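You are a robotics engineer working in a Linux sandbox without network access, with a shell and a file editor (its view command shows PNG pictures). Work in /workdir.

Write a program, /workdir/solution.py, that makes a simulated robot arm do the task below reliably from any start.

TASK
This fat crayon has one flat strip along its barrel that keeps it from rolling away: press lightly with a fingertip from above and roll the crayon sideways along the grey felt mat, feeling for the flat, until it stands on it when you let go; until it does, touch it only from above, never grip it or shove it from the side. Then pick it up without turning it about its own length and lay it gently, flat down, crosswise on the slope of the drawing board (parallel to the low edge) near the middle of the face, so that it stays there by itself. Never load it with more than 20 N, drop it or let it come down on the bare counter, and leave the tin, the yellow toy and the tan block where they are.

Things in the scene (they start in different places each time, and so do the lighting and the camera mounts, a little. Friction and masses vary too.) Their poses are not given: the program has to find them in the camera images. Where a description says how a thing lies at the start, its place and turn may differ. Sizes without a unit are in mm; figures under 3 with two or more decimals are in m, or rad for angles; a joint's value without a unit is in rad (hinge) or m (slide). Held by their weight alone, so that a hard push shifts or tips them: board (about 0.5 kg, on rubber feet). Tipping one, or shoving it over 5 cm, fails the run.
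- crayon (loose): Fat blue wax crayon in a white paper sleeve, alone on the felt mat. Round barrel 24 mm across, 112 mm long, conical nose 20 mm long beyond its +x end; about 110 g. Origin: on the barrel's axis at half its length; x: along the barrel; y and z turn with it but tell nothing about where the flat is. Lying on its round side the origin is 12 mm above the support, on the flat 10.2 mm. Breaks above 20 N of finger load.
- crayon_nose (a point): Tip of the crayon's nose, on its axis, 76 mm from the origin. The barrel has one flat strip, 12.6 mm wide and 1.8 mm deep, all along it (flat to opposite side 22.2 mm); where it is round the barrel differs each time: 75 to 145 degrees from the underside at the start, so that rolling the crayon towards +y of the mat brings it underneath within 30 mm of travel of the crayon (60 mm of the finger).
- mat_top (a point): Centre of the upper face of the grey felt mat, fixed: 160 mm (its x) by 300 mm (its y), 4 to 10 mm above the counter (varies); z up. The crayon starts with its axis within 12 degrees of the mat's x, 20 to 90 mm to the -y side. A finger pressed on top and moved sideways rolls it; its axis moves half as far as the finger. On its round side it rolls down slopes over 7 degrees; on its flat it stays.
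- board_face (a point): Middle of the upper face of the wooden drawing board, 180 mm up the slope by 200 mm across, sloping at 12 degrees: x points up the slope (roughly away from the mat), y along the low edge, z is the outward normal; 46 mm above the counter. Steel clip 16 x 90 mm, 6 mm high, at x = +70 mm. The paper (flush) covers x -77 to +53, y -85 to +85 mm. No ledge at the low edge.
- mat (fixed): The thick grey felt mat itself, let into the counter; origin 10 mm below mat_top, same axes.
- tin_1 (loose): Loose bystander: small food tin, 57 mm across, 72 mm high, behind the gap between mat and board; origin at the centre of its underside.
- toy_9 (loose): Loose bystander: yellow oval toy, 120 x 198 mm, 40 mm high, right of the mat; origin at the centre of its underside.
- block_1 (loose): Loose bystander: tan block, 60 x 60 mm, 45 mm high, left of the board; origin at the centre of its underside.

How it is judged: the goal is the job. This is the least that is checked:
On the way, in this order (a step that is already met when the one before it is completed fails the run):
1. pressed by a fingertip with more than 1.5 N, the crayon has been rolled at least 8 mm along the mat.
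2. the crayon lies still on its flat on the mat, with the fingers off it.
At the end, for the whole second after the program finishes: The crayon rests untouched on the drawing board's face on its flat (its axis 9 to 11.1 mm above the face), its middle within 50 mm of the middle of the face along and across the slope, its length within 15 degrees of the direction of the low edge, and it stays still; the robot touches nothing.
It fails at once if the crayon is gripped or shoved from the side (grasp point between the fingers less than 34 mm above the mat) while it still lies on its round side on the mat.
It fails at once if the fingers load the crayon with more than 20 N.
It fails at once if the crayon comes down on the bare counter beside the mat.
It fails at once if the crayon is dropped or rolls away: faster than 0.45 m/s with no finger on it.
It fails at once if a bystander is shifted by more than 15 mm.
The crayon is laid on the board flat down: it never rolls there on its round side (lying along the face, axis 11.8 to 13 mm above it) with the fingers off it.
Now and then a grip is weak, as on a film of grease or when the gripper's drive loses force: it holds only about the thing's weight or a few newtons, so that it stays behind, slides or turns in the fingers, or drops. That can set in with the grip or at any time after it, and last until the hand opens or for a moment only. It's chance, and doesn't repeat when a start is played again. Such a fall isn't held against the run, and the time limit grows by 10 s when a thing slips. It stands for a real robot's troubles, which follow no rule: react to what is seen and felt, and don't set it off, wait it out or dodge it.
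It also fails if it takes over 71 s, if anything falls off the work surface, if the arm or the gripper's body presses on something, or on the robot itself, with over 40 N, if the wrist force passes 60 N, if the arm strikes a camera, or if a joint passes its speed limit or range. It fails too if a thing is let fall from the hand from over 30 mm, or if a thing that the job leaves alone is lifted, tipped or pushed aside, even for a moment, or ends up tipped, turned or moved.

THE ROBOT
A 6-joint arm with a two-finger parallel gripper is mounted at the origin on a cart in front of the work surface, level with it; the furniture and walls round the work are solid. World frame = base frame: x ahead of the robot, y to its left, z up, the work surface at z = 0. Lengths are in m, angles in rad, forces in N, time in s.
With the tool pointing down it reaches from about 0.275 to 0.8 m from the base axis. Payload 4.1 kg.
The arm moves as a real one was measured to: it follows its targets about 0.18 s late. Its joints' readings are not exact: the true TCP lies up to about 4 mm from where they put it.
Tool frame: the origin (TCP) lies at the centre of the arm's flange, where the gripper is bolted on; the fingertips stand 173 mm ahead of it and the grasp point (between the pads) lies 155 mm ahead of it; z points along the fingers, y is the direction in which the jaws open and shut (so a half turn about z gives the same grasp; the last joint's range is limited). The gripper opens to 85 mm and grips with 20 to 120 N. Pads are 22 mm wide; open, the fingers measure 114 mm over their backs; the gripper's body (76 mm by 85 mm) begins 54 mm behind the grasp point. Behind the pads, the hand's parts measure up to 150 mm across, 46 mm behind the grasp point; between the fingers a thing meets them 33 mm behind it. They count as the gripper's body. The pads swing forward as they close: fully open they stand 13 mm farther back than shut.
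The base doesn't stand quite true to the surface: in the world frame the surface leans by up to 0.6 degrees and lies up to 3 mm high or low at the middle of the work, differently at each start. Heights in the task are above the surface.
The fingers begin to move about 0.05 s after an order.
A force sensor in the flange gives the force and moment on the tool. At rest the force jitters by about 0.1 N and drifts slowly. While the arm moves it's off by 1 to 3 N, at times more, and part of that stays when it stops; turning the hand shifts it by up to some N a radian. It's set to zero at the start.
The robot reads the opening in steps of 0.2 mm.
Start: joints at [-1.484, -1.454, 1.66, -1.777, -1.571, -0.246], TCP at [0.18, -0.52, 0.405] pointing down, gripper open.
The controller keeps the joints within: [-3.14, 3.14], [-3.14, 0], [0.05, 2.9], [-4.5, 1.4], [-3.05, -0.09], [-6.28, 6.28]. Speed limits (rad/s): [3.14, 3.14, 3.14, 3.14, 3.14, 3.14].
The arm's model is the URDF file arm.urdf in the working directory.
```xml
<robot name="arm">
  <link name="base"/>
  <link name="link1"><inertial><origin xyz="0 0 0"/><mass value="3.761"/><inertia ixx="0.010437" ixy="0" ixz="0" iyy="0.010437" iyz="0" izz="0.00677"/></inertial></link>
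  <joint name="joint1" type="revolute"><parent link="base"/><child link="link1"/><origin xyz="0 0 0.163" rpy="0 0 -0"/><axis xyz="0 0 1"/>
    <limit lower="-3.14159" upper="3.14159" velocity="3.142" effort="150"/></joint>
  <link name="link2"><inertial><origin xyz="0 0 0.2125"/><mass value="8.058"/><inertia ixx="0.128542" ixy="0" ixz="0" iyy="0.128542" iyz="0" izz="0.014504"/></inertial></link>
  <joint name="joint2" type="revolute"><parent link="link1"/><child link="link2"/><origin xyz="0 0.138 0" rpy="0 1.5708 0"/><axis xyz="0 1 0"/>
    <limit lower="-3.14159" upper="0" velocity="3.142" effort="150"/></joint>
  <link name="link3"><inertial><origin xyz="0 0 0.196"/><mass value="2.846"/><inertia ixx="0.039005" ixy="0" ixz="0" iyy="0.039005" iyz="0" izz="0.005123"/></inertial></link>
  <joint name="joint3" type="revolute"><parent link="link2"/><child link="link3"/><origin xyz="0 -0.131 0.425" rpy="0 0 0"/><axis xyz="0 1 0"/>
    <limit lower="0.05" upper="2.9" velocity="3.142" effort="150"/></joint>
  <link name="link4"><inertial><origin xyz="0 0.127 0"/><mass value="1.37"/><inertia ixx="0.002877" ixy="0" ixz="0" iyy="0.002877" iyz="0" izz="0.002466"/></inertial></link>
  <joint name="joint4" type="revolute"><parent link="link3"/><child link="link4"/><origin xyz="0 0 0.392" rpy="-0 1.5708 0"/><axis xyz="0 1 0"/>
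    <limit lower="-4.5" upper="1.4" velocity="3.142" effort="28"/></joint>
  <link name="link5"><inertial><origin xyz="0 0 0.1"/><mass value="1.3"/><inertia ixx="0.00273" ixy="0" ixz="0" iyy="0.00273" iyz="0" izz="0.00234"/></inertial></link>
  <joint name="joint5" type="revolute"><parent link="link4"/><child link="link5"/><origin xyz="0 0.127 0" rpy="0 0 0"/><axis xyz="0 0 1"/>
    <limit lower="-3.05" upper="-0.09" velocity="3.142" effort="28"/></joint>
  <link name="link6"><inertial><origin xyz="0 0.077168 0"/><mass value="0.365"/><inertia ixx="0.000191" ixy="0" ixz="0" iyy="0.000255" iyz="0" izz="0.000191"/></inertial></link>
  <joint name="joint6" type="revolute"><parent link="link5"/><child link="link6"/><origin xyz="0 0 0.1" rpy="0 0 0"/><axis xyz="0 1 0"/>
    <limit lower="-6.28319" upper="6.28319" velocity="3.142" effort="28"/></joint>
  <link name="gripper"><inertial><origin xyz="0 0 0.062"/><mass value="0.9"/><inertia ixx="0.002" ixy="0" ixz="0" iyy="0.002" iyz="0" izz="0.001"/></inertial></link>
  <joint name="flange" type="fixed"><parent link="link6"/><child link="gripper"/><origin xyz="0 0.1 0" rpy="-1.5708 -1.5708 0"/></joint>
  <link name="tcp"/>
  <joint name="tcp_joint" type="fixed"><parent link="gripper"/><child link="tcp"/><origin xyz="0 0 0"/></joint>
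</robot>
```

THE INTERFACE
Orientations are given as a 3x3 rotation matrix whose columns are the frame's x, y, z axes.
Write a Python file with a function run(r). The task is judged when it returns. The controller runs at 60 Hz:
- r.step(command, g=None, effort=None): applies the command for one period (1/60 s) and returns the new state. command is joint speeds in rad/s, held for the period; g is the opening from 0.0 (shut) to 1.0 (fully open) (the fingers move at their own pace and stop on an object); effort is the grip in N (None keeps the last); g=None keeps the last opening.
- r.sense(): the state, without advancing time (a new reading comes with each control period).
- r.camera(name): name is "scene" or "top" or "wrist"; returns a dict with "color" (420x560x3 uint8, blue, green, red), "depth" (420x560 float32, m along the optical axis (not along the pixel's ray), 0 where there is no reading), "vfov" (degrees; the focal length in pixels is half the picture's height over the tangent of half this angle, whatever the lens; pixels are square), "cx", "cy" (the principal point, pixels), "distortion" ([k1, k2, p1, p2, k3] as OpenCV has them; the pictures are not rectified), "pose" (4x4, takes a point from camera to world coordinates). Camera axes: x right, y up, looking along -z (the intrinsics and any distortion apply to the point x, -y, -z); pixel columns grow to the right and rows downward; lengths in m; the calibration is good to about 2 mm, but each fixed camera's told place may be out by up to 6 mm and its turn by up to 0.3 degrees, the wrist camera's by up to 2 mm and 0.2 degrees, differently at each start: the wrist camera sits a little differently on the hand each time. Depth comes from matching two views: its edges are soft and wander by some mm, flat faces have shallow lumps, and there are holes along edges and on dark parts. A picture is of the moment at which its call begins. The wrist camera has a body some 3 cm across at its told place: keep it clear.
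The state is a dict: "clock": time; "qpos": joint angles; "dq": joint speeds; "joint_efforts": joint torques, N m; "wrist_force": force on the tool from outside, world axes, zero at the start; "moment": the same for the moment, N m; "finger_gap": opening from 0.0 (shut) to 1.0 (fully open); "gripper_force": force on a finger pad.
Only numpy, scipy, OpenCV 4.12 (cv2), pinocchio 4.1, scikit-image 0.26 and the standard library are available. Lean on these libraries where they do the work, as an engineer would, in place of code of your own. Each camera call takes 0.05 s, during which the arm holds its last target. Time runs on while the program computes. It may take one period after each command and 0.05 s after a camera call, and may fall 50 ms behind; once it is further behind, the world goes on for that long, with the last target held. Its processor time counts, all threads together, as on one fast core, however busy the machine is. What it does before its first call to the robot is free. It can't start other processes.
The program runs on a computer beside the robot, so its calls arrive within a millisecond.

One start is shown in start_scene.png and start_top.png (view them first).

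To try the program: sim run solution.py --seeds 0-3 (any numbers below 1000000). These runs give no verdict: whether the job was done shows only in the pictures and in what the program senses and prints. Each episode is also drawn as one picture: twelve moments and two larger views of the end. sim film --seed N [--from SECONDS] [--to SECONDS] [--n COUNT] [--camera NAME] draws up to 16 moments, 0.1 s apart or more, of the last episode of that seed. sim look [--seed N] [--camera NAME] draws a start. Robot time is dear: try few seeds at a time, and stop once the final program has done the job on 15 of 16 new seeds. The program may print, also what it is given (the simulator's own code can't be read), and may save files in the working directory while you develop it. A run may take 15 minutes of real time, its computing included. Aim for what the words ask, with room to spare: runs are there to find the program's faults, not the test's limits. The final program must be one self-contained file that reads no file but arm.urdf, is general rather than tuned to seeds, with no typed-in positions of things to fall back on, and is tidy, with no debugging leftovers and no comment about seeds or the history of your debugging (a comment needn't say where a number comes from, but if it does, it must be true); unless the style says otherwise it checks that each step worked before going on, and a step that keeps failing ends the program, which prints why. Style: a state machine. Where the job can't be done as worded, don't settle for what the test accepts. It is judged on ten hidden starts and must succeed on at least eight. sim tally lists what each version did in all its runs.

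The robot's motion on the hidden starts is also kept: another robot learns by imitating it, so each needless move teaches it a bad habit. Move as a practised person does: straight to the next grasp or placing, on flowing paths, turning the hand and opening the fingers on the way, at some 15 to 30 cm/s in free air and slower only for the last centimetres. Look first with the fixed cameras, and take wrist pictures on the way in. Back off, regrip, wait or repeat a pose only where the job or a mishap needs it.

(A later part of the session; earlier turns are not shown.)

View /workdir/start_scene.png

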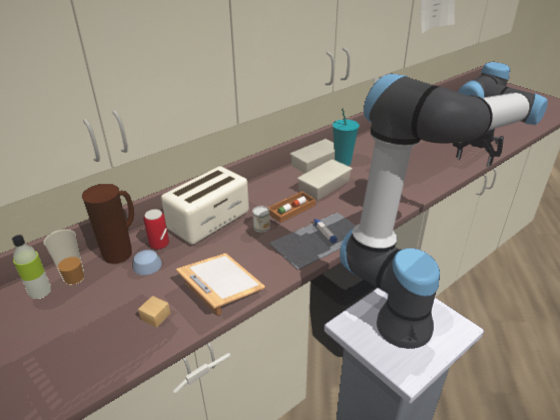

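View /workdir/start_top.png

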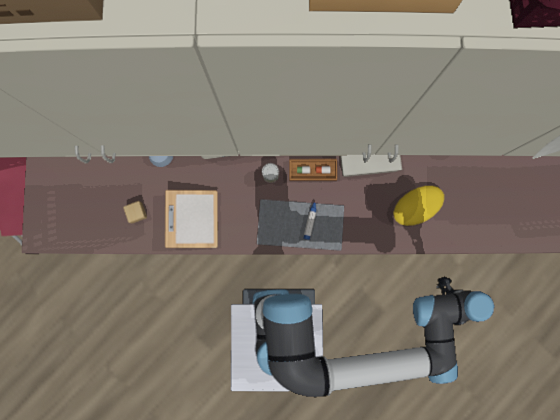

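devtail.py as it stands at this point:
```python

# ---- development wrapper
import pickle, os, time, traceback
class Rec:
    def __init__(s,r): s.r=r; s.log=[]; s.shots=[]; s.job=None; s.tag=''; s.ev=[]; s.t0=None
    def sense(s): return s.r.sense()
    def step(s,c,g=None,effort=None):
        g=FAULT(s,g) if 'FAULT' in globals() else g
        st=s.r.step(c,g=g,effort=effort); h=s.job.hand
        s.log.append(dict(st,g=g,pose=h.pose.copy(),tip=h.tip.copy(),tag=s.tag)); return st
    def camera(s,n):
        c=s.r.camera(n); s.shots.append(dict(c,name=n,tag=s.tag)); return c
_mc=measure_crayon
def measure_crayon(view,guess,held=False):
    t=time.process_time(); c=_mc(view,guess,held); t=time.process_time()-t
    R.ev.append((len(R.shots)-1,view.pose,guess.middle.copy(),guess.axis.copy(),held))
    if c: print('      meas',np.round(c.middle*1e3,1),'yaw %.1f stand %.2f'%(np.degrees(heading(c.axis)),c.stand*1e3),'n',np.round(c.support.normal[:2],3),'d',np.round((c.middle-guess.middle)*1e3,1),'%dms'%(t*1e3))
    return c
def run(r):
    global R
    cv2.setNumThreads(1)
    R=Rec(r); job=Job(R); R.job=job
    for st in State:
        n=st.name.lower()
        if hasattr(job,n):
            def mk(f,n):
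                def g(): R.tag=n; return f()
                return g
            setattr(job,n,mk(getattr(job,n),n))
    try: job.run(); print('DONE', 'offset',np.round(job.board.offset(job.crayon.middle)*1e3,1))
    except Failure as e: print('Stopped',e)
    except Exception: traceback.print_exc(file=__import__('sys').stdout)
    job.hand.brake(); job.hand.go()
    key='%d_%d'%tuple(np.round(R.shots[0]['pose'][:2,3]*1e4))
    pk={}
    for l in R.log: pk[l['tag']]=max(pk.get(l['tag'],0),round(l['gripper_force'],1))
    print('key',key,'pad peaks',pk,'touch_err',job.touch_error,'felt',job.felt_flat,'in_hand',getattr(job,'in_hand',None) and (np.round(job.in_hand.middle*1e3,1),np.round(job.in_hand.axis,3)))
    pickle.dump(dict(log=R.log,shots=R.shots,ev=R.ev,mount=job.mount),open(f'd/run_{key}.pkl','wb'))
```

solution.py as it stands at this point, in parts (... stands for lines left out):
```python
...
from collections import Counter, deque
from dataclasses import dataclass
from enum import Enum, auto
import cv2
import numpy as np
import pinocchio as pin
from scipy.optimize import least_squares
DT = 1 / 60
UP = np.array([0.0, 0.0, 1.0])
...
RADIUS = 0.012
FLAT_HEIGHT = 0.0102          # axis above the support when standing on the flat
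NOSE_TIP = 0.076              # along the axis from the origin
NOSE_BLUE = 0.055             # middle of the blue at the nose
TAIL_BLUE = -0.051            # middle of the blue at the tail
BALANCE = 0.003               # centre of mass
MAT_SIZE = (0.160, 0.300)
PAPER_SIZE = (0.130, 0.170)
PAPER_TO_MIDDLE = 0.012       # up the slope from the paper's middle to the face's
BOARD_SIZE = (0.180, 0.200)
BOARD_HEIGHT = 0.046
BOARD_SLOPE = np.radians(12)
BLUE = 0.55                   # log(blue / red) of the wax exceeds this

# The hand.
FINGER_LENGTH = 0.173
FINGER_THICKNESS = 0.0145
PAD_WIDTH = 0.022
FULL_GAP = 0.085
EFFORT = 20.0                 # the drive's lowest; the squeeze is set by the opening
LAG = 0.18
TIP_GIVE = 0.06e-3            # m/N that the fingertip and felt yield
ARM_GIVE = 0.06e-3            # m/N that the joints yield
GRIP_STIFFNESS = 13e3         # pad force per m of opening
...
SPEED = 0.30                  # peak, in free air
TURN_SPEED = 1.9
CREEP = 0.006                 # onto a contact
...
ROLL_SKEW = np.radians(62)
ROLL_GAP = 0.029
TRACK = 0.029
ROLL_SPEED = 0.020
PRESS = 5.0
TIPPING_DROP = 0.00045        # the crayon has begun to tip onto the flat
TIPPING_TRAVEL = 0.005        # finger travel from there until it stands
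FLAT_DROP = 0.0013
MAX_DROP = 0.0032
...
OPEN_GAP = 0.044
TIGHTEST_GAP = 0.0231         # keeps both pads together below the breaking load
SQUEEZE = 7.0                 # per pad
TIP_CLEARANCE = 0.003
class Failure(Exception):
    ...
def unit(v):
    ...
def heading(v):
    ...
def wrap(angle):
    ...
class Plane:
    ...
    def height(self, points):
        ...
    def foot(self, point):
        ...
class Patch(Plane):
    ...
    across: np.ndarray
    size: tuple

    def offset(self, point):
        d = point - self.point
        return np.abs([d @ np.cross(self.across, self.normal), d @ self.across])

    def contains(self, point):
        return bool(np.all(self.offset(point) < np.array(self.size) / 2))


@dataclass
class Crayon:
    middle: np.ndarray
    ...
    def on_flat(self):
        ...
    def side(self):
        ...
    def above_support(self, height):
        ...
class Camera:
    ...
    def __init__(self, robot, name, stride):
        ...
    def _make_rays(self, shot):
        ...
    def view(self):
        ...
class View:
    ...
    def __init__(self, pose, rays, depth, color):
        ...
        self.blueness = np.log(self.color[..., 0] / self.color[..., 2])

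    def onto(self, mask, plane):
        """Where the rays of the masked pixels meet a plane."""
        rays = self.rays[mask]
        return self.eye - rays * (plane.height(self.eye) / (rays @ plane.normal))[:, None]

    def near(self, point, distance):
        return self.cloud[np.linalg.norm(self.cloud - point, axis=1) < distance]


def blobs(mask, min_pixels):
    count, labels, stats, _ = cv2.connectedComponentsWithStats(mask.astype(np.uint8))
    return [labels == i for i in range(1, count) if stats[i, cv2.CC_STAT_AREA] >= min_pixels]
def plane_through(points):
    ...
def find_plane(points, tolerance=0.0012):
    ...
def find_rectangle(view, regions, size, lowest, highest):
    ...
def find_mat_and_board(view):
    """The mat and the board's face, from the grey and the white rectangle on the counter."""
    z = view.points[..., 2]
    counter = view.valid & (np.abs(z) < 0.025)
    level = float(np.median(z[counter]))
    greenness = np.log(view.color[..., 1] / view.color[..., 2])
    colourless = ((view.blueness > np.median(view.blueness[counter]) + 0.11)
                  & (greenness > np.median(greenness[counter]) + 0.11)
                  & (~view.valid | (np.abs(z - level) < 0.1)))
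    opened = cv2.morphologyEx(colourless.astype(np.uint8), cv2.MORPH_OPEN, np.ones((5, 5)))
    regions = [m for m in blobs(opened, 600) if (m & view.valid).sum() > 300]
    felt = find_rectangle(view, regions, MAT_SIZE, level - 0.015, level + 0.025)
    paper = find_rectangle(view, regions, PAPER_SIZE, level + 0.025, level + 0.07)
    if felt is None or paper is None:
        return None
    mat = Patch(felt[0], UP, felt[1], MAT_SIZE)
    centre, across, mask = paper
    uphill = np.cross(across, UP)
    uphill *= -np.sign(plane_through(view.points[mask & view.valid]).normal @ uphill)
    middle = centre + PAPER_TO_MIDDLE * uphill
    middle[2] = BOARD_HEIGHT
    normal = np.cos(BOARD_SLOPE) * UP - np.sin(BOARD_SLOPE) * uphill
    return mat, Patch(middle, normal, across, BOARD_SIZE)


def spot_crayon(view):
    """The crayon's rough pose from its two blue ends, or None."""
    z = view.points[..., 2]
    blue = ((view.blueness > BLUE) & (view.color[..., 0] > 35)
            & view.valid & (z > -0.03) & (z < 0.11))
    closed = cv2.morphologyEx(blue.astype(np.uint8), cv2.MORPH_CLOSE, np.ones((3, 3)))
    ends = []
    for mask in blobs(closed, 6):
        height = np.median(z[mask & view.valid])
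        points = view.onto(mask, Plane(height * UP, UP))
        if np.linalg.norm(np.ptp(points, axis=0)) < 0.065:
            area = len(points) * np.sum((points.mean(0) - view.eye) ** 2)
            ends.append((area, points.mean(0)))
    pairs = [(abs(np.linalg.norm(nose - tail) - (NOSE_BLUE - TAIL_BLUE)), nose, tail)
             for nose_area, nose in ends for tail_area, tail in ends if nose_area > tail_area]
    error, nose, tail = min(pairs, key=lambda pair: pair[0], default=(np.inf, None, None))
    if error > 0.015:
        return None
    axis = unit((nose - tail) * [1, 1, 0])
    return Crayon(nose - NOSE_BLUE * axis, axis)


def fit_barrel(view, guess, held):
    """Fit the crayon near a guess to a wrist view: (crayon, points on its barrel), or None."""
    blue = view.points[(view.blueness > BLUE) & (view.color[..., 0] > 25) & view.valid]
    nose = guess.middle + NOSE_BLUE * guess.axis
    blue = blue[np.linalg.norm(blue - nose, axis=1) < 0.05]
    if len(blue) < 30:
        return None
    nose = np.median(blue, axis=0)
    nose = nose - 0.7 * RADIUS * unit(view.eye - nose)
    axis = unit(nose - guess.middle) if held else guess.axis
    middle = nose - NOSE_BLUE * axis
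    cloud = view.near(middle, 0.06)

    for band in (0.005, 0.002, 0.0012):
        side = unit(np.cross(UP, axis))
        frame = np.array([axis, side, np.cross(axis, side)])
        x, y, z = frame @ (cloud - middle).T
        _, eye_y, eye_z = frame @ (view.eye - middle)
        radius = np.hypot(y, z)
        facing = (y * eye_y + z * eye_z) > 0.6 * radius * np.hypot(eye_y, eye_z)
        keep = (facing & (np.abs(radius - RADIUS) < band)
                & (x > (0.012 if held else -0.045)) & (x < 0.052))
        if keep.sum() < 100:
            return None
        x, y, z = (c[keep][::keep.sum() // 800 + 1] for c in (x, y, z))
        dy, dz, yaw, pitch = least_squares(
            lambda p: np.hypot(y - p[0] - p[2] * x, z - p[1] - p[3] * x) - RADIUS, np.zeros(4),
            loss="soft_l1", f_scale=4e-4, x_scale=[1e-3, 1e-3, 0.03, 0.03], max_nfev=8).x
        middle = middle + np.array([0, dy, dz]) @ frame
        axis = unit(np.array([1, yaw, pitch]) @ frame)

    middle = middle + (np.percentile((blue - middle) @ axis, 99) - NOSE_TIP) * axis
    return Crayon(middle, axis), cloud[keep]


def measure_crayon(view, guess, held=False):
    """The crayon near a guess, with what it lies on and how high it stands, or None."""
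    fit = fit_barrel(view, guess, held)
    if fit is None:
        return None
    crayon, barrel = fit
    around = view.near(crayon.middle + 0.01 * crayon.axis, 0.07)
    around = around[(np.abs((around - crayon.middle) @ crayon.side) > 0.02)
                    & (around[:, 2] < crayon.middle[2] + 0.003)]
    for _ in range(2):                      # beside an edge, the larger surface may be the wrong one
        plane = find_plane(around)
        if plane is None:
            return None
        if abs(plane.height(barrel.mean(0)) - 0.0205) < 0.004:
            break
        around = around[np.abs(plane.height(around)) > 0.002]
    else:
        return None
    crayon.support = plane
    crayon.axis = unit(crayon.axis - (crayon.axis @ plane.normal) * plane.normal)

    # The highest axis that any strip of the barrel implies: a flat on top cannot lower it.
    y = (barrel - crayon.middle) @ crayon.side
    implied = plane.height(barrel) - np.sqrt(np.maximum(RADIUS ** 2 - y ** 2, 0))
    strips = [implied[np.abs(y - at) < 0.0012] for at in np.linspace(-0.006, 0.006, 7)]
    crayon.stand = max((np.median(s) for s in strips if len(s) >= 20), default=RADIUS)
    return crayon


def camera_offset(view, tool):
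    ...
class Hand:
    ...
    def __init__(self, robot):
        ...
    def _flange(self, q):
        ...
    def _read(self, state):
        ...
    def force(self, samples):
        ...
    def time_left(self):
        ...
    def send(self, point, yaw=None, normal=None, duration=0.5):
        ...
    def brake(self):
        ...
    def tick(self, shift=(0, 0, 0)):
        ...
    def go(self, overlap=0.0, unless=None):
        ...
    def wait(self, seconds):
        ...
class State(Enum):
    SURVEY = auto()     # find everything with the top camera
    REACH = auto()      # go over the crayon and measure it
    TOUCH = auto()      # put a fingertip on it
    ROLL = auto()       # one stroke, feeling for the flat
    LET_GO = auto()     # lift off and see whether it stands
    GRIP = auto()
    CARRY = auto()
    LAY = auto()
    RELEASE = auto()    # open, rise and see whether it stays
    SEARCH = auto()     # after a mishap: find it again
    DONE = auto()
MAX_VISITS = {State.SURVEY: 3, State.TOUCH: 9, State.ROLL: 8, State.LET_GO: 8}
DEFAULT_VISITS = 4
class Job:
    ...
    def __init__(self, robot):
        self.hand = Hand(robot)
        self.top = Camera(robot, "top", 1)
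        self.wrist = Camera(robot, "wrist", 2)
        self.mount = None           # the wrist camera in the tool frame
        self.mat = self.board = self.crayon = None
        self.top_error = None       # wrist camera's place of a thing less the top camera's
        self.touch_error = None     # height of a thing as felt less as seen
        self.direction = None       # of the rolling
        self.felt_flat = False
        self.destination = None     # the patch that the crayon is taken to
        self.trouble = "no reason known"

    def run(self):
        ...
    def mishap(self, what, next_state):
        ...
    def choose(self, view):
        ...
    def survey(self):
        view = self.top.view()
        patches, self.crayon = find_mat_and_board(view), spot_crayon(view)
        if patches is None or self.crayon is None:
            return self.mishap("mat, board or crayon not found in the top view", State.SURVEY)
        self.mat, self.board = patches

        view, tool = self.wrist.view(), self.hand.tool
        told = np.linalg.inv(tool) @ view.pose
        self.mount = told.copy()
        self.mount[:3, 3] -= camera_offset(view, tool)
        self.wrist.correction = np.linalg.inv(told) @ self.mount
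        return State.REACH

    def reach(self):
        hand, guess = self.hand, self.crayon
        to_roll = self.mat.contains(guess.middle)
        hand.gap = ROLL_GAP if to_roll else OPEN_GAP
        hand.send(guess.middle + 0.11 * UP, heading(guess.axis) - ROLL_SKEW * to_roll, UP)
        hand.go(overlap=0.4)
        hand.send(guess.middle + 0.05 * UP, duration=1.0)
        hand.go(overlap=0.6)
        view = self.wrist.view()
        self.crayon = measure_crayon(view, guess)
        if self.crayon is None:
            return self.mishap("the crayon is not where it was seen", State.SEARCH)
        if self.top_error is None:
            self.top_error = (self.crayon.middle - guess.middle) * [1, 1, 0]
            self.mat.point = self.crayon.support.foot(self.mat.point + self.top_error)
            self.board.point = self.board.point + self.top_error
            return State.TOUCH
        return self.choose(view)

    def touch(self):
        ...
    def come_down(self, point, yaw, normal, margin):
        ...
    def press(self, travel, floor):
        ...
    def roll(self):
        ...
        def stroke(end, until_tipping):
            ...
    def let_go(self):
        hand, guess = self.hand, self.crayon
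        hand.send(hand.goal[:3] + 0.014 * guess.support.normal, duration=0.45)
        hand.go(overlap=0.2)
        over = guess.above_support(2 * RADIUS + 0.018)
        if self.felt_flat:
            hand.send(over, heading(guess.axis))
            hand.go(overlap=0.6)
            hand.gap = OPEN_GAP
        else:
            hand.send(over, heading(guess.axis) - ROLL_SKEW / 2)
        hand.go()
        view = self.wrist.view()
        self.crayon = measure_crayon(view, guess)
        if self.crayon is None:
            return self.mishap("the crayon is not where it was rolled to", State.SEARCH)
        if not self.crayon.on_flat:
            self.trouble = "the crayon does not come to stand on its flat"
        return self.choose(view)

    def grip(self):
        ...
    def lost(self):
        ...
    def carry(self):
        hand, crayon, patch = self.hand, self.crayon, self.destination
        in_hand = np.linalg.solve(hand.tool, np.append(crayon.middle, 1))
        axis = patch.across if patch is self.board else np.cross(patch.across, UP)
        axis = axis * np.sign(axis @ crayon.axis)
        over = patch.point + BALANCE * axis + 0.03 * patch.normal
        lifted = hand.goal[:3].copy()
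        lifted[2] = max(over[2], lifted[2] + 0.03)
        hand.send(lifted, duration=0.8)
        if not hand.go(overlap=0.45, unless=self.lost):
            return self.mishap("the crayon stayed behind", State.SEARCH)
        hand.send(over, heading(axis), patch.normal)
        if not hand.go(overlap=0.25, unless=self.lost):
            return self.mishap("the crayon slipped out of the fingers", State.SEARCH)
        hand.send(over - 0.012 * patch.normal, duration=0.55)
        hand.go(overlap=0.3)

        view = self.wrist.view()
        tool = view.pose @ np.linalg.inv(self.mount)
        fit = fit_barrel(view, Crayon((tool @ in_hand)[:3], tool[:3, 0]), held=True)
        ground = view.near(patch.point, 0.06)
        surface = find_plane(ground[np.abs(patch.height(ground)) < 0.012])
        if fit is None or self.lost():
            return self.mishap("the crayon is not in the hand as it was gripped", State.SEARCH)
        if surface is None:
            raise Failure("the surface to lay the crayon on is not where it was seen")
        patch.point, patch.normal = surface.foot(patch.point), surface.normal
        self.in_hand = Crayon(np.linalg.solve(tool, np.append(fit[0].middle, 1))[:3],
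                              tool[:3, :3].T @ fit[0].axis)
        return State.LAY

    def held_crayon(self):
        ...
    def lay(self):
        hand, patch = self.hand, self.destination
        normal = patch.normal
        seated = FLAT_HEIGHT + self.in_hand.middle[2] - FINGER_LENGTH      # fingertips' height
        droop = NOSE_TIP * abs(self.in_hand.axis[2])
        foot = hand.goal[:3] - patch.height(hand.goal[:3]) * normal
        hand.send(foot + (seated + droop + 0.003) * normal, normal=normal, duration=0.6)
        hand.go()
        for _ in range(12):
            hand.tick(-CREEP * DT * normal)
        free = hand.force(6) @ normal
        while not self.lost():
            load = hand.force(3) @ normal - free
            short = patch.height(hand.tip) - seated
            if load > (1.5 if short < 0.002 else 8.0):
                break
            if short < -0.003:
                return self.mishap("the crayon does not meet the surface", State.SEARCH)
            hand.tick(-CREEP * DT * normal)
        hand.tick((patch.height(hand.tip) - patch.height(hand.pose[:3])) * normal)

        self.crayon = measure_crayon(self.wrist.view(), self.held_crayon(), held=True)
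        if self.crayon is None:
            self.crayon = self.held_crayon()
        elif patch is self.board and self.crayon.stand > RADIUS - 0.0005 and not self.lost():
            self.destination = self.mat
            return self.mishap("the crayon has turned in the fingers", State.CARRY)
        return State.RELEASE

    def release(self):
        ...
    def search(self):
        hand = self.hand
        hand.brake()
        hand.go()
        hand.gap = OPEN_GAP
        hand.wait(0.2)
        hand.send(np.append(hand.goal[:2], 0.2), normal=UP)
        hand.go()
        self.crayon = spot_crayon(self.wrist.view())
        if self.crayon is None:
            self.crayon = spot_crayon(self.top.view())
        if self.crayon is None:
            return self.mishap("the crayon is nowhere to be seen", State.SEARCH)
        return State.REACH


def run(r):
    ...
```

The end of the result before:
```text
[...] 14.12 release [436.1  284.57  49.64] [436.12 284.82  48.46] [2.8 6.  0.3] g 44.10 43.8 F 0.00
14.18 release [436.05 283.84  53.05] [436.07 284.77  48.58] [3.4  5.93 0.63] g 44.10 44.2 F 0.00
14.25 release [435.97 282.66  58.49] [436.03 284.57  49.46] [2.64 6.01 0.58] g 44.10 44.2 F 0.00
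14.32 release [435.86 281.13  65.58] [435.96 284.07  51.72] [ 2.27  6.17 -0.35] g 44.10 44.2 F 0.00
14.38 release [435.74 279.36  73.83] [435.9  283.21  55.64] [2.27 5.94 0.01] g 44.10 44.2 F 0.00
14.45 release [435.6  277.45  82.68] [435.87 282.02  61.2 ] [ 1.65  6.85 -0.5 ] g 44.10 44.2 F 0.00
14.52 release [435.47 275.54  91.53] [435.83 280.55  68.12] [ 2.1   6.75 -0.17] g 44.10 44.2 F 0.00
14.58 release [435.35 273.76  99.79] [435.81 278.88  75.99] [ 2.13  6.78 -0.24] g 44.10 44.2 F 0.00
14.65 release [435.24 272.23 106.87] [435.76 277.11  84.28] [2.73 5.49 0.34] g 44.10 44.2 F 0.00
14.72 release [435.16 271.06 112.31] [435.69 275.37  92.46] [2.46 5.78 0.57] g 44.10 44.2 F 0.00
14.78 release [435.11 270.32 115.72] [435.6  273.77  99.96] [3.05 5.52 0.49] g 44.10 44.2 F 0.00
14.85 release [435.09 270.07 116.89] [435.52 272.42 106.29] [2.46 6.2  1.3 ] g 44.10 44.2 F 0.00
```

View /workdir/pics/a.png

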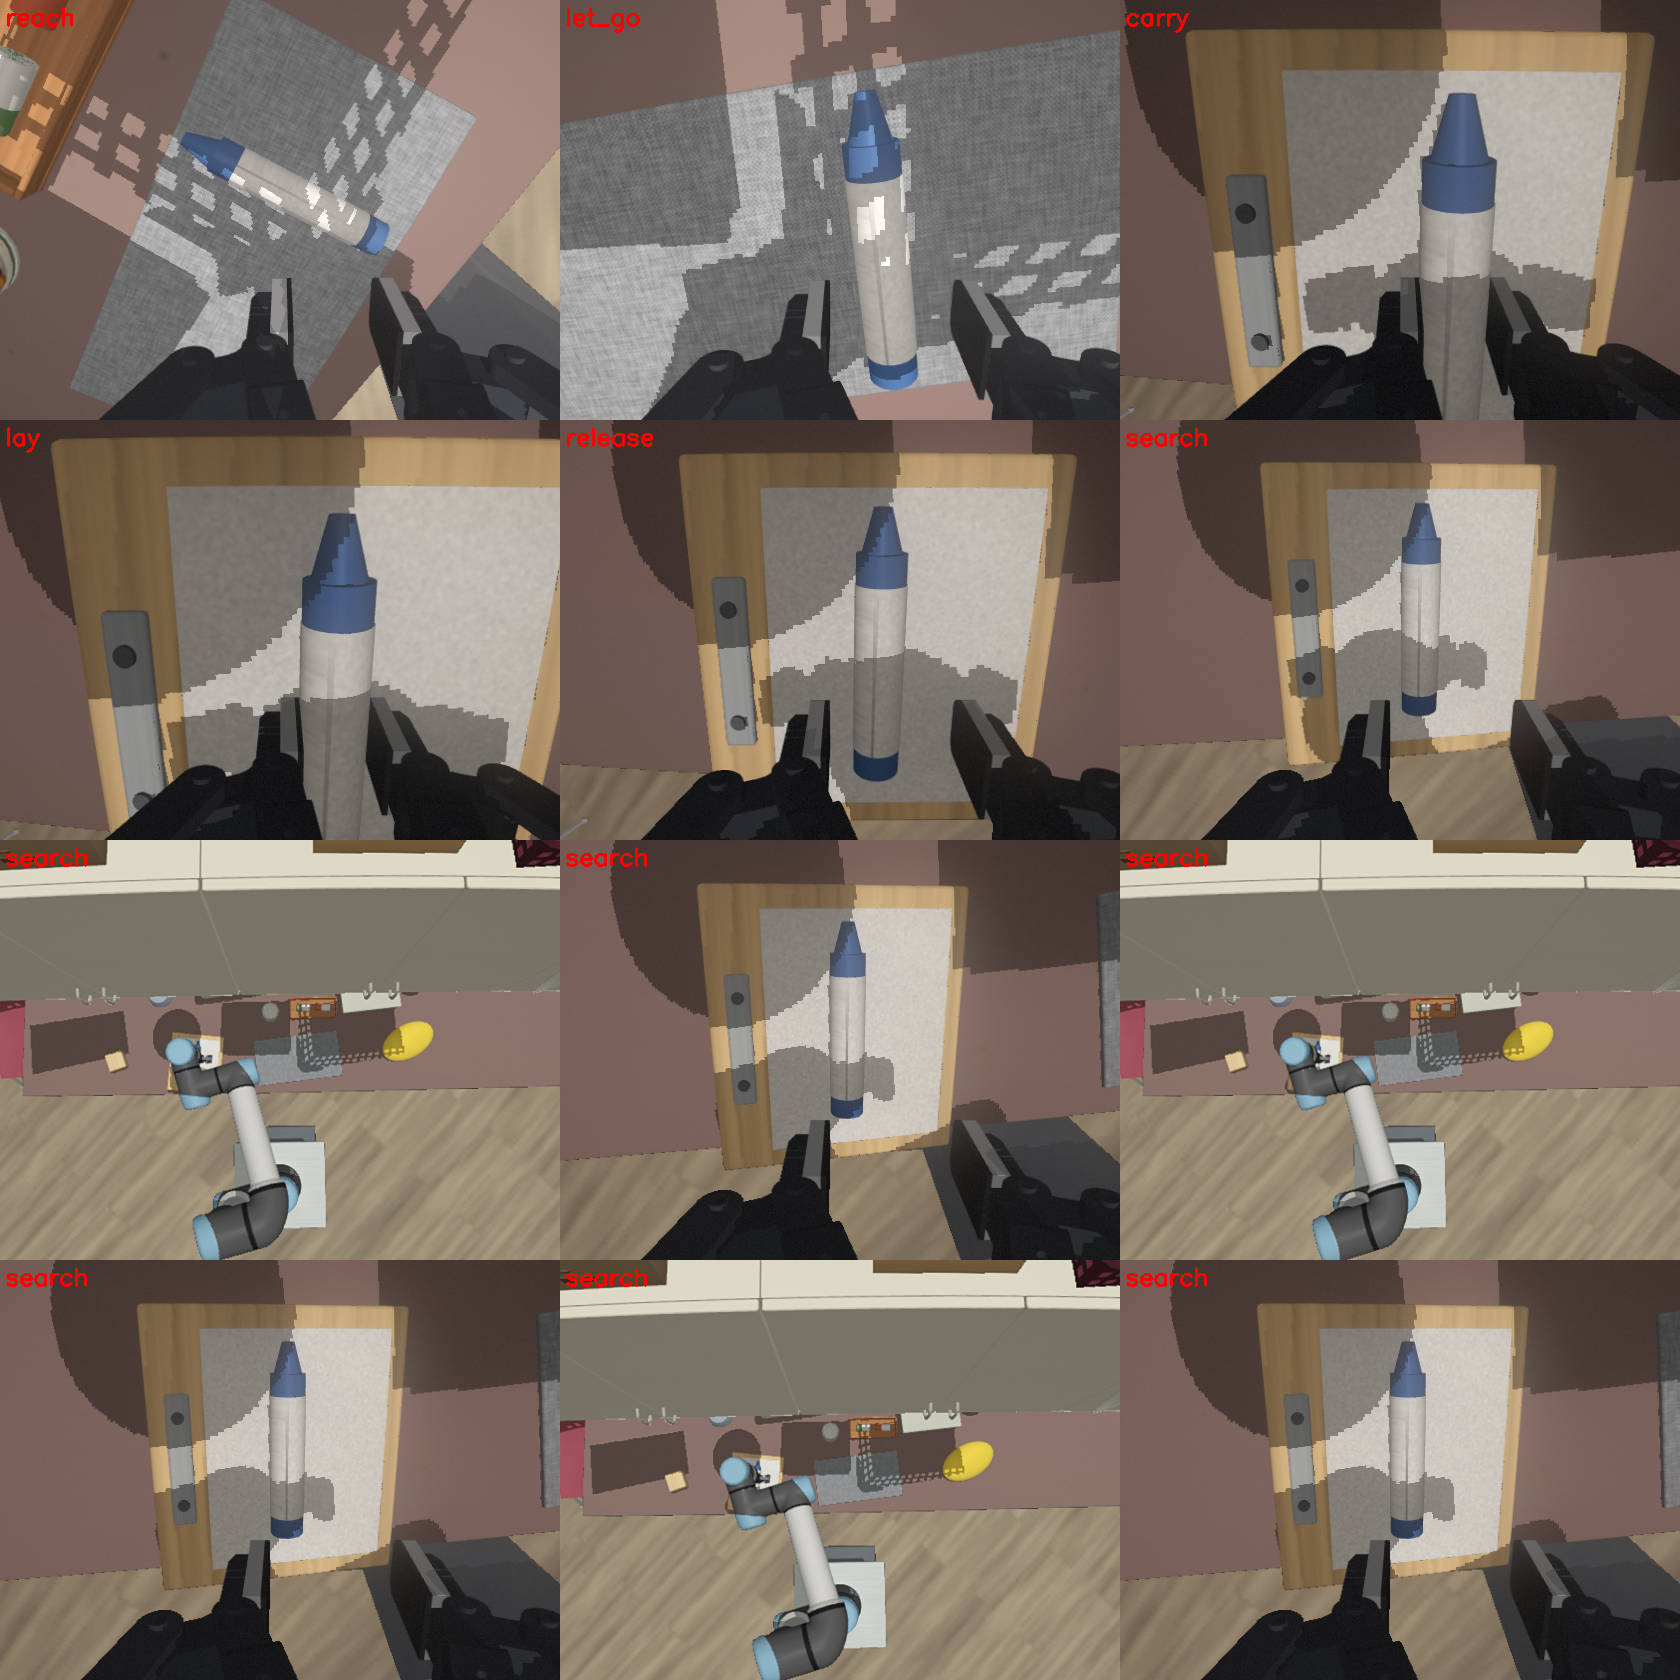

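```bash
cd /workdir; cat > blue.py <<'E'
import pickle,glob,cv2,numpy as np
ims=[]
for f in sorted(glob.glob('d/run_*'))[:2]:
    o=pickle.load(open(f,'rb'))
    for s in o['shots'][2:7]:
        c=s['color'].astype(np.float32)+2;br=np.log(c[...,0]/c[...,2])
        print(s['tag'],np.histogram(br,np.arange(-.2,1.21,.1))[0])
        ims.append(cv2.resize(cv2.applyColorMap((np.clip((br+.4)/1.6,0,1)*255).astype(np.uint8),cv2.COLORMAP_TURBO),None,fx=.65,fy=.65))
cv2.imwrite('pics/a.png',np.vstack([np.hstack(ims[:5]),np.hstack(ims[5:])]))
o=pickle.load(open('d/run_3110_-37.pkl','rb'));s=o['shots'][6]['color'];print(s[110,320],s[150,320],s[200,320],s[150,240],s[150,420],s[345,315])
E
python3 blue.py
```

View /workdir/pics/a.png

```text
reach [ 4989 13044 97029 13071  3047   654   284   113   265   821   972    49
     1     1]
let_go [   712  11179 141915  10228   3621    787    440    242    399   1535
   2644     61      5      0]
carry [ 2062 80493 15204  6038  4233  2283  1578   995  1157  1076  2711  2071
   426    72]
lay [ 1940 95772 16290  5643  4124  2224  1850   989  1289  1052  2697  2141
   462    72]
release [ 2063 68508 13042  5479  3867  2062  1589   960   782   653  1968  1334
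   294    29]
reach [ 1831 37210 80237  6213    89   132   372  1530   429     0     0     0
     0     0]
let_go [   473  49021 129505   5040    102     81   1199   2428    967    409
      0      0      0      0]
carry [ 4242 88962 12526  6314  2208  1423  2862  2688    11     5     5     0
     0     0]
lay [  3305 108401  13926   6285   2107   1725   1829   2671    390      1
      1      1      0      0]
release [ 4804 77229 10475  6140  1756  1042  1235   785    77   533   281    34
     1     0]
[130  97  78] [133  97  78] [179 186 192] [114 120 125] [180 187 192] [74 48 34]
```

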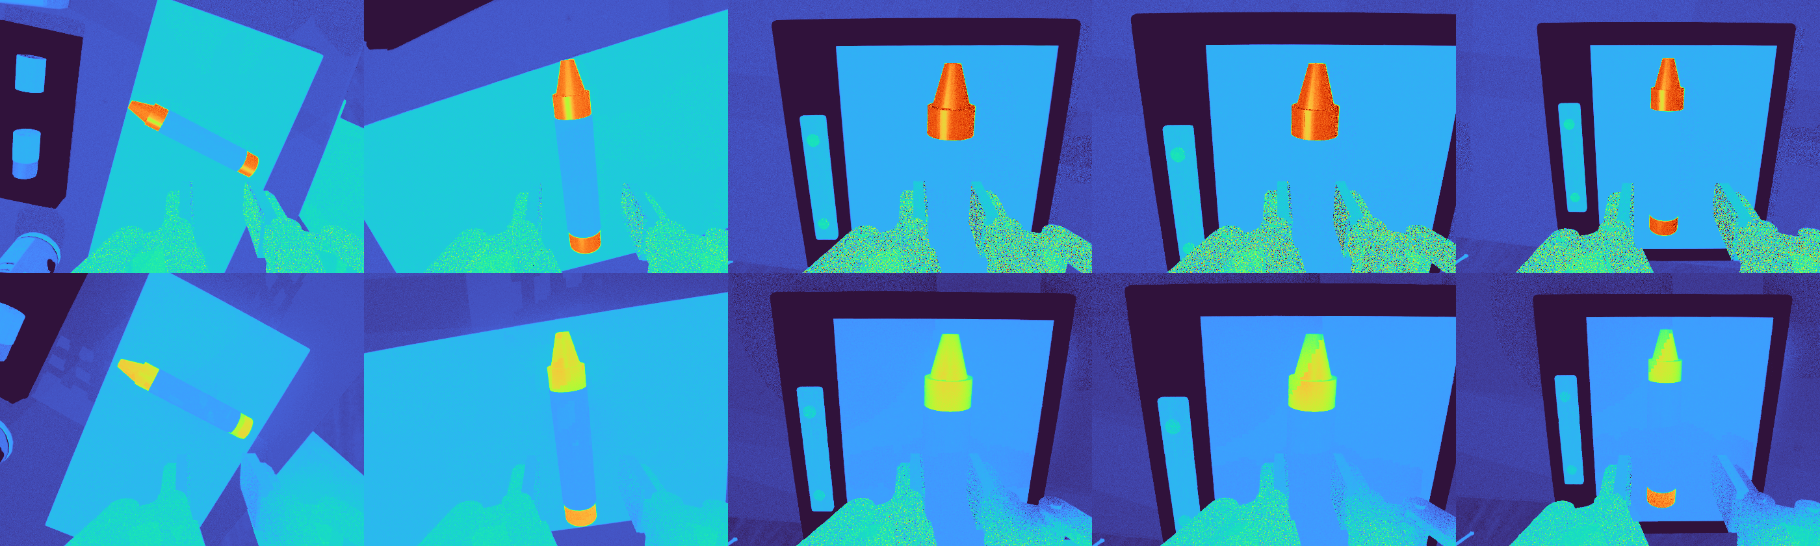

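```bash
cd /workdir; python3 - <<'E'
s=open('solution.py').read()
def rep(a,b):
    global s
    assert s.count(a)==1,(s.count(a),a); s=s.replace(a,b)
rep('BLUE = 0.55                   # log(blue / red) of the wax exceeds this','BLUE_OVER_GREY = 0.24         # the wax exceeds the felt by more than this in log(blue / red)')
rep('''    def near(self, point, distance):
''','''    def wax(self, grey):
        """Mask of the clearly blue pixels, given the blueness of the felt in this light."""
        return (self.valid & (self.blueness > grey + BLUE_OVER_GREY)
                & (self.color[..., 0] - self.color[..., 2] > 18))

    def near(self, point, distance):
''')
rep('''"""The mat and the board's face, from the grey and the white rectangle on the counter."""''','''"""(mat, board's face, blueness of the felt) from the grey and the white rectangle, or None."""''')
rep("return mat, Patch(middle, normal, across, BOARD_SIZE)","return mat, Patch(middle, normal, across, BOARD_SIZE), float(np.median(view.blueness[felt[2]]))")
rep("def spot_crayon(view):","def spot_crayon(view, grey):")
rep('''    blue = ((view.blueness > BLUE) & (view.color[..., 0] > 35)
            & view.valid & (z > -0.03) & (z < 0.11))
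''','''    blue = view.wax(grey) & (z > -0.03) & (z < 0.11)
''')
rep("height = np.median(z[mask & view.valid])","height = np.median(z[mask & blue])")
rep("def fit_barrel(view, guess, held):","def fit_barrel(view, grey, guess, held):")
rep("view.points[(view.blueness > BLUE) & (view.color[..., 0] > 25) & view.valid]","view.points[view.wax(grey)]")
rep("def measure_crayon(view, guess, held=False):","def measure_crayon(view, grey, guess, held=False):")
rep("fit_barrel(view, guess, held)\n    if","fit_barrel(view, grey, guess, held)\n    if")
s=s.replace("self.crayon = measure_crayon(view, ","self.crayon = measure_crayon(view, self.grey, ")
rep("measure_crayon(self.wrist.view(), self.held","measure_crayon(self.wrist.view(), self.grey, self.held")
rep("fit_barrel(view, Crayon(","fit_barrel(view, self.grey, Crayon(")
rep("spot_crayon(self.wrist.view())","spot_crayon(self.wrist.view(), self.grey)")
rep("spot_crayon(self.top.view())","spot_crayon(self.top.view(), self.grey)")
rep('''        patches, self.crayon = find_mat_and_board(view), spot_crayon(view)
        if patches is None or self.crayon is None:
            return self.mishap("mat, board or crayon not found in the top view", State.SURVEY)
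        self.mat, self.board = patches
''','''        found = find_mat_and_board(view)
        if found is None:
            return self.mishap("the mat or the board is not in the top view", State.SURVEY)
        self.mat, self.board, self.grey = found
        self.crayon = spot_crayon(view, self.grey, self.mat)
        if self.crayon is None:
            return self.mishap("the crayon is not seen on the mat", State.SURVEY)
''')
rep("def spot_crayon(view, grey):","def spot_crayon(view, grey, within=None):")
rep('''        if np.linalg.norm(np.ptp(points, axis=0)) < 0.065:
''','''        if (np.linalg.norm(np.ptp(points, axis=0)) < 0.065
                and (within is None or within.contains(points.mean(0), margin=0.03))):
''')
rep('''    def contains(self, point):
        return bool(np.all(self.offset(point) < np.array(self.size) / 2))''','''    def contains(self, point, margin=0.0):
        return bool(np.all(self.offset(point) < np.array(self.size) / 2 + margin))''')
rep('''        self.top_error = None ''','''        self.grey = None            # blueness of the felt in this light
        self.in_hand = None         # the held crayon in the tool frame
        self.top_error = None ''')
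rep('''        hand.send(guess.middle + 0.11 * UP, heading(guess.axis) - ROLL_SKEW * to_roll, UP)
        hand.go(overlap=0.4)
        hand.send(guess.middle + 0.05 * UP, duration=1.0)
''','''        aim = guess.middle - to_roll * TRACK / 2 * guess.side
        hand.send(aim + 0.11 * UP, heading(guess.axis) - to_roll * ROLL_SKEW, UP)
        hand.go(overlap=0.4)
        hand.send(aim + 0.05 * UP, duration=1.0)
''')
open('solution.py','w').write(s)
d=open('devtail.py').read()
d=d.replace("(view,guess,held=False)","(view,grey,guess,held=False)").replace("_mc(view,guess,held)","_mc(view,grey,guess,held)").replace("'pad peaks'","'grey %.2f'%job.grey,'pad peaks'").replace("mount=job.mount","mount=job.mount,grey=job.grey")
open('devtail.py','w').write(d)
E
cat > t_off.py <<'E'
import pickle,glob
from solution import *
np.set_printoptions(precision=4,suppress=True)
class Fake:
    def __init__(s,o):s.o=o
    def camera(s,n):return s.o
for f in sorted(glob.glob('d/run*')):
    o=pickle.load(open(f,'rb'));v=Camera(Fake(o['shots'][0]),'t',1).view();m,b,grey=find_mat_and_board(v);print(f,grey,spot_crayon(v,grey,m))
    for i,pose,mid,ax,held in o['ev']:
        v=Camera(Fake(dict(o['shots'][i],pose=pose)),'w',2).view();c=measure_crayon(v,grey,Crayon(mid,ax),held);s=spot_crayon(v,grey)
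        print('  ',o['shots'][i]['tag'],c and (c.middle,c.axis,round(c.stand*1e3,2)),s and (s.middle,s.axis))
E
python3 t_off.py; cat solution.py devtail.py > dev.py; sim run dev.py --seeds 3-8
```

```text
d/run_2781_-256.pkl 0.0471467487514019 Crayon(middle=array([ 0.4664, -0.1446,  0.0284]), axis=array([ 0.9613, -0.2753,  0.    ]), support=None, stand=0.012)
   reach (array([ 0.4603, -0.1456,  0.0202]), array([ 0.9608, -0.2772,  0.0033]), np.float64(11.84)) (array([ 0.4615, -0.1483,  0.0278]), array([ 0.9618, -0.2736, -0.    ]))
   let_go (array([ 0.4655, -0.126 ,  0.0185]), array([ 0.9595, -0.2815,  0.0041]), np.float64(10.07)) (array([ 0.4676, -0.1261,  0.0261]), array([ 0.9599, -0.2804, -0.    ]))
   lay (array([0.466 , 0.2949, 0.0581]), array([ 0.9984, -0.0569,  0.0038]), np.float64(9.66)) None
   release (array([0.4666, 0.2951, 0.058 ]), array([ 0.9985, -0.0553,  0.0036]), np.float64(9.75)) (array([0.4684, 0.294 , 0.0657]), array([ 0.9984, -0.0559, -0.    ]))
d/run_3110_-37.pkl 0.022305790334939957 Crayon(middle=array([ 0.4466, -0.1231,  0.0194]), axis=array([ 0.9975,  0.0705, -0.    ]), support=None, stand=0.012)
   reach (array([ 0.4509, -0.132 ,  0.0186]), array([ 0.9978,  0.0663, -0.0035]), np.float64(11.91)) (array([ 0.4529, -0.1345,  0.0258]), array([ 0.9973,  0.0732, -0.    ]))
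   let_go (array([ 0.4489, -0.1089,  0.0168]), array([ 0.9978,  0.0662, -0.0033]), np.float64(10.11)) (array([ 0.451 , -0.1084,  0.0243]), array([ 0.998 ,  0.0636, -0.    ]))
   lay (array([0.4324, 0.2833, 0.0574]), array([ 0.9939, -0.1099, -0.0082]), np.float64(9.6)) None
   release (array([0.4325, 0.2836, 0.0572]), array([ 0.9945, -0.1043, -0.0079]), np.float64(9.69)) (array([0.4347, 0.2823, 0.0645]), array([ 0.9946, -0.1042, -0.    ]))
seed 3: ran (16.73 s)
  peaks (forces smoothed over 0.04 s; joint_speed as a share of its limit): {'wrist_N': 9.2, 'joint_speed': 0.58}
  printed:
      0.0 s  SURVEY
      0.0 s  REACH
          meas [ 425.  -223.2   19.5] yaw -6.9 stand 11.84 n [-0.016 -0.004] d [ 1.9  6.8 -8.9] 11ms
      2.1 s  TOUCH
      4.2 s  ROLL
      7.3 s  LET_GO
          meas [ 427.3 -196.8   17.6] yaw -6.7 stand 10.05 n [-0.015 -0.005] d [-0.8  1.1 -2.1] 16ms
      8.5 s  GRIP
      9.8 s  CARRY
     12.3 s  LAY
          meas [427.1 231.1  55.2] yaw -3.1 stand 9.59 n [-0.023 -0.215] d [-0.  -0.1 -0.1] 12ms
     13.9 s  RELEASE
          meas [427.2 231.3  55.3] yaw -3.0 stand 9.66 n [-0.022 -0.215] d [0.2 0.3 0.1] 12ms
    DONE offset [0.3 0.2]
    key 2777_-182 grey 0.06 pad peaks {'reach': 0, 'touch': 0.5, 'roll': 3.0, 'let_go': 2.0, 'grip': 6.5, 'carry': 7.6, 'lay': 7.9, 'release': 8.0} touch_err -0.0029935094172138313 felt True in_hand (array([ -3.,  -0., 163.]), array([1.   , 0.009, 0.014]))
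seed 4: ran (16.37 s, 0.05 s of it while the program computed)
  peaks (forces smoothed over 0.04 s; joint_speed as a share of its limit): {'wrist_N': 9.49, 'joint_speed': 0.58}
  printed:
      0.0 s  SURVEY
      0.0 s  REACH
          meas [ 436.3 -263.4   25.6] yaw -13.2 stand 11.72 n [0.001 0.002] d [ 8.7 -1.   7.5] 18ms
      2.0 s  TOUCH
      3.6 s  ROLL
      7.0 s  LET_GO
          meas [ 442.1 -235.9   23.7] yaw -13.6 stand 10.05 n [0.002 0.001] d [-0.4  1.2 -1.9] 19ms
      8.1 s  GRIP
      9.3 s  CARRY
     12.0 s  LAY
          meas [429.9 206.2  58.4] yaw -1.8 stand 9.55 n [-0.009 -0.209] d [-0.   0.1  0.1] 11ms
     13.5 s  RELEASE
          meas [430.5 206.4  58.5] yaw -1.7 stand 9.61 n [-0.007 -0.209] d [0.6 0.2 0.1] 19ms
    DONE offset [0.7 0.2]
    key 3086_-32 grey 0.06 pad peaks {'reach': 0, 'touch': 0.4, 'roll': 2.8, 'let_go': 1.9, 'grip': 6.4, 'carry': 7.6, 'lay': 8.0, 'release': 8.1} touch_err -0.0005250429719579931 felt True in_hand (array([ -3.4,   0.3, 165.5]), array([ 1.   , -0.002,  0.008]))
seed 5: ran (14.75 s)
  peaks (forces smoothed over 0.04 s; joint_speed as a share of its limit): {'wrist_N': 11.01, 'joint_speed': 0.57}
  printed:
      0.0 s  SURVEY
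      0.0 s  REACH
          meas [ 415.9 -254.2   15.6] yaw -14.0 stand 12.05 n [-0.006 -0.007] d [ 1.9  0.4 -0.1] 15ms
      2.0 s  TOUCH
      3.5 s  ROLL
      5.6 s  LET_GO
          meas [ 419.1 -237.4   14.1] yaw -13.9 stand 10.14 n [-0.005 -0.008] d [-0.6  1.3 -1.6] 15ms
      6.7 s  GRIP
      8.0 s  CARRY
     10.4 s  LAY
          meas [431.5 169.2  56. ] yaw -3.4 stand 9.71 n [-0.014 -0.219] d [-0.   0.   0.3] 15ms
     11.9 s  RELEASE
          meas [431.9 169.3  55.6] yaw -3.4 stand 9.76 n [-0.014 -0.218] d [ 0.4  0.1 -0.4] 13ms
    DONE offset [0.1 0.1]
    key 2722_-229 grey 0.03 pad peaks {'reach': 0, 'touch': 0.3, 'roll': 2.9, 'let_go': 1.9, 'grip': 6.4, 'carry': 7.6, 'lay': 8.0, 'release': 8.2} touch_err 0.00025997615614855446 felt True in_hand (array([ -3.2,   0.2, 166. ]), array([ 1.   , -0.   ,  0.007]))
seed 6: ran (16.68 s)
  peaks (forces smoothed over 0.04 s; joint_speed as a share of its limit): {'wrist_N': 9.15, 'joint_speed': 0.58}
  printed:
      0.0 s  SURVEY
      0.0 s  REACH
          meas [ 467.9 -184.2   23.3] yaw -5.8 stand 11.94 n [ 0.001 -0.002] d [ -0.1   4.5 -11.8] 11ms
      2.4 s  TOUCH
      4.5 s  ROLL
      7.5 s  LET_GO
          meas [ 469.5 -159.4   21.3] yaw -6.1 stand 10.09 n [ 0.001 -0.004] d [-0.8  1.  -2. ] 11ms
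      8.7 s  GRIP
      9.9 s  CARRY
     12.2 s  LAY
          meas [441.8 221.   61.2] yaw -13.1 stand 9.69 n [-0.044 -0.208] d [ 0.  -0.1 -0.1] 11ms
     13.8 s  RELEASE
          meas [442.3 221.3  61.2] yaw -13.2 stand 9.70 n [-0.044 -0.207] d [ 0.5  0.3 -0. ] 11ms
    DONE offset [0.9 0.1]
    key 2934_-284 grey 0.06 pad peaks {'reach': 0, 'touch': 0.5, 'roll': 2.9, 'let_go': 2.0, 'grip': 6.4, 'carry': 7.6, 'lay': 8.0, 'release': 8.1} touch_err -0.003087735065679432 felt True in_hand (array([-3.300e+00,  1.000e-01,  1.625e+02]), array([ 1.   , -0.004,  0.018]))
seed 7: ran (16.22 s)
  peaks (forces smoothed over 0.04 s; joint_speed as a share of its limit): {'wrist_N': 9.97, 'joint_speed': 0.58}
  printed:
      0.0 s  SURVEY
      0.0 s  REACH
          meas [ 448.6 -189.1   21.9] yaw 3.2 stand 11.63 n [-0.008 -0.009] d [-5.2 -0.2 -4.1] 19ms
      2.4 s  TOUCH
      4.3 s  ROLL
      7.4 s  LET_GO
          meas [ 446.7 -162.8   20.4] yaw 3.2 stand 10.09 n [-0.009 -0.008] d [-0.4  1.  -1.7] 24ms
      8.5 s  GRIP
      9.8 s  CARRY
     11.8 s  LAY
          meas [445.6 167.   59.8] yaw -7.2 stand 9.55 n [-0.033 -0.216] d [-0.   0.1  0.3] 16ms
     13.4 s  RELEASE
          meas [445.9 167.   59.7] yaw -7.0 stand 9.61 n [-0.033 -0.216] d [ 0.3 -0.  -0.2] 12ms
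    DONE offset [0.9 0.1]
    key 2877_-112 grey 0.09 pad peaks {'reach': 0, 'touch': 0.5, 'roll': 2.9, 'let_go': 2.0, 'grip': 6.4, 'carry': 7.6, 'lay': 8.1, 'release': 8.1} touch_err -0.002196276719004419 felt True in_hand (array([ -3.4,   0.3, 163.7]), array([ 1.   , -0.008,  0.013]))
seed 8: ran (15.33 s)
  peaks (forces smoothed over 0.04 s; joint_speed as a share of its limit): {'wrist_N': 8.31, 'joint_speed': 0.57}
  printed:
      0.0 s  SURVEY
      0.0 s  REACH
          meas [ 467.2 -239.9   19.6] yaw 0.7 stand 11.90 n [0.    0.002] d [ 1.9  2.4 -5.5] 16ms
      2.2 s  TOUCH
      4.1 s  ROLL
      6.3 s  LET_GO
          meas [ 466.7 -222.6   17.7] yaw 0.3 stand 10.13 n [-0.     0.003] d [-0.2  1.3 -1.9] 24ms
      7.5 s  GRIP
      8.8 s  CARRY
     11.0 s  LAY
          meas [452.6 138.3  57.1] yaw -9.2 stand 9.67 n [-0.034 -0.204] d [-0.  -0.2  0.1] 12ms
     12.5 s  RELEASE
          meas [453.  138.3  56.9] yaw -9.1 stand 9.82 n [-0.033 -0.204] d [ 0.4 -0.  -0.2] 12ms
    DONE offset [0.4 0. ]
    key 2774_17 grey 0.03 pad peaks {'reach': 0, 'touch': 0.2, 'roll': 2.7, 'let_go': 1.7, 'grip': 6.4, 'carry': 7.5, 'lay': 7.9, 'release': 8.0} touch_err -0.001983280849441219 felt True in_hand (array([-3.400e+00, -1.000e-01,  1.638e+02]), array([1.   , 0.005, 0.011]))
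seed 3 drawn, picture: /workdir/pics/film_14_3.png
seed 4 drawn, picture: /workdir/pics/film_14_4.png
seed 5 drawn, picture: /workdir/pics/film_14_5.png
seed 6 drawn, picture: /workdir/pics/film_14_6.png
seed 7 drawn, picture: /workdir/pics/film_14_7.png
seed 8 drawn, picture: /workdir/pics/film_14_8.png
6 run
```

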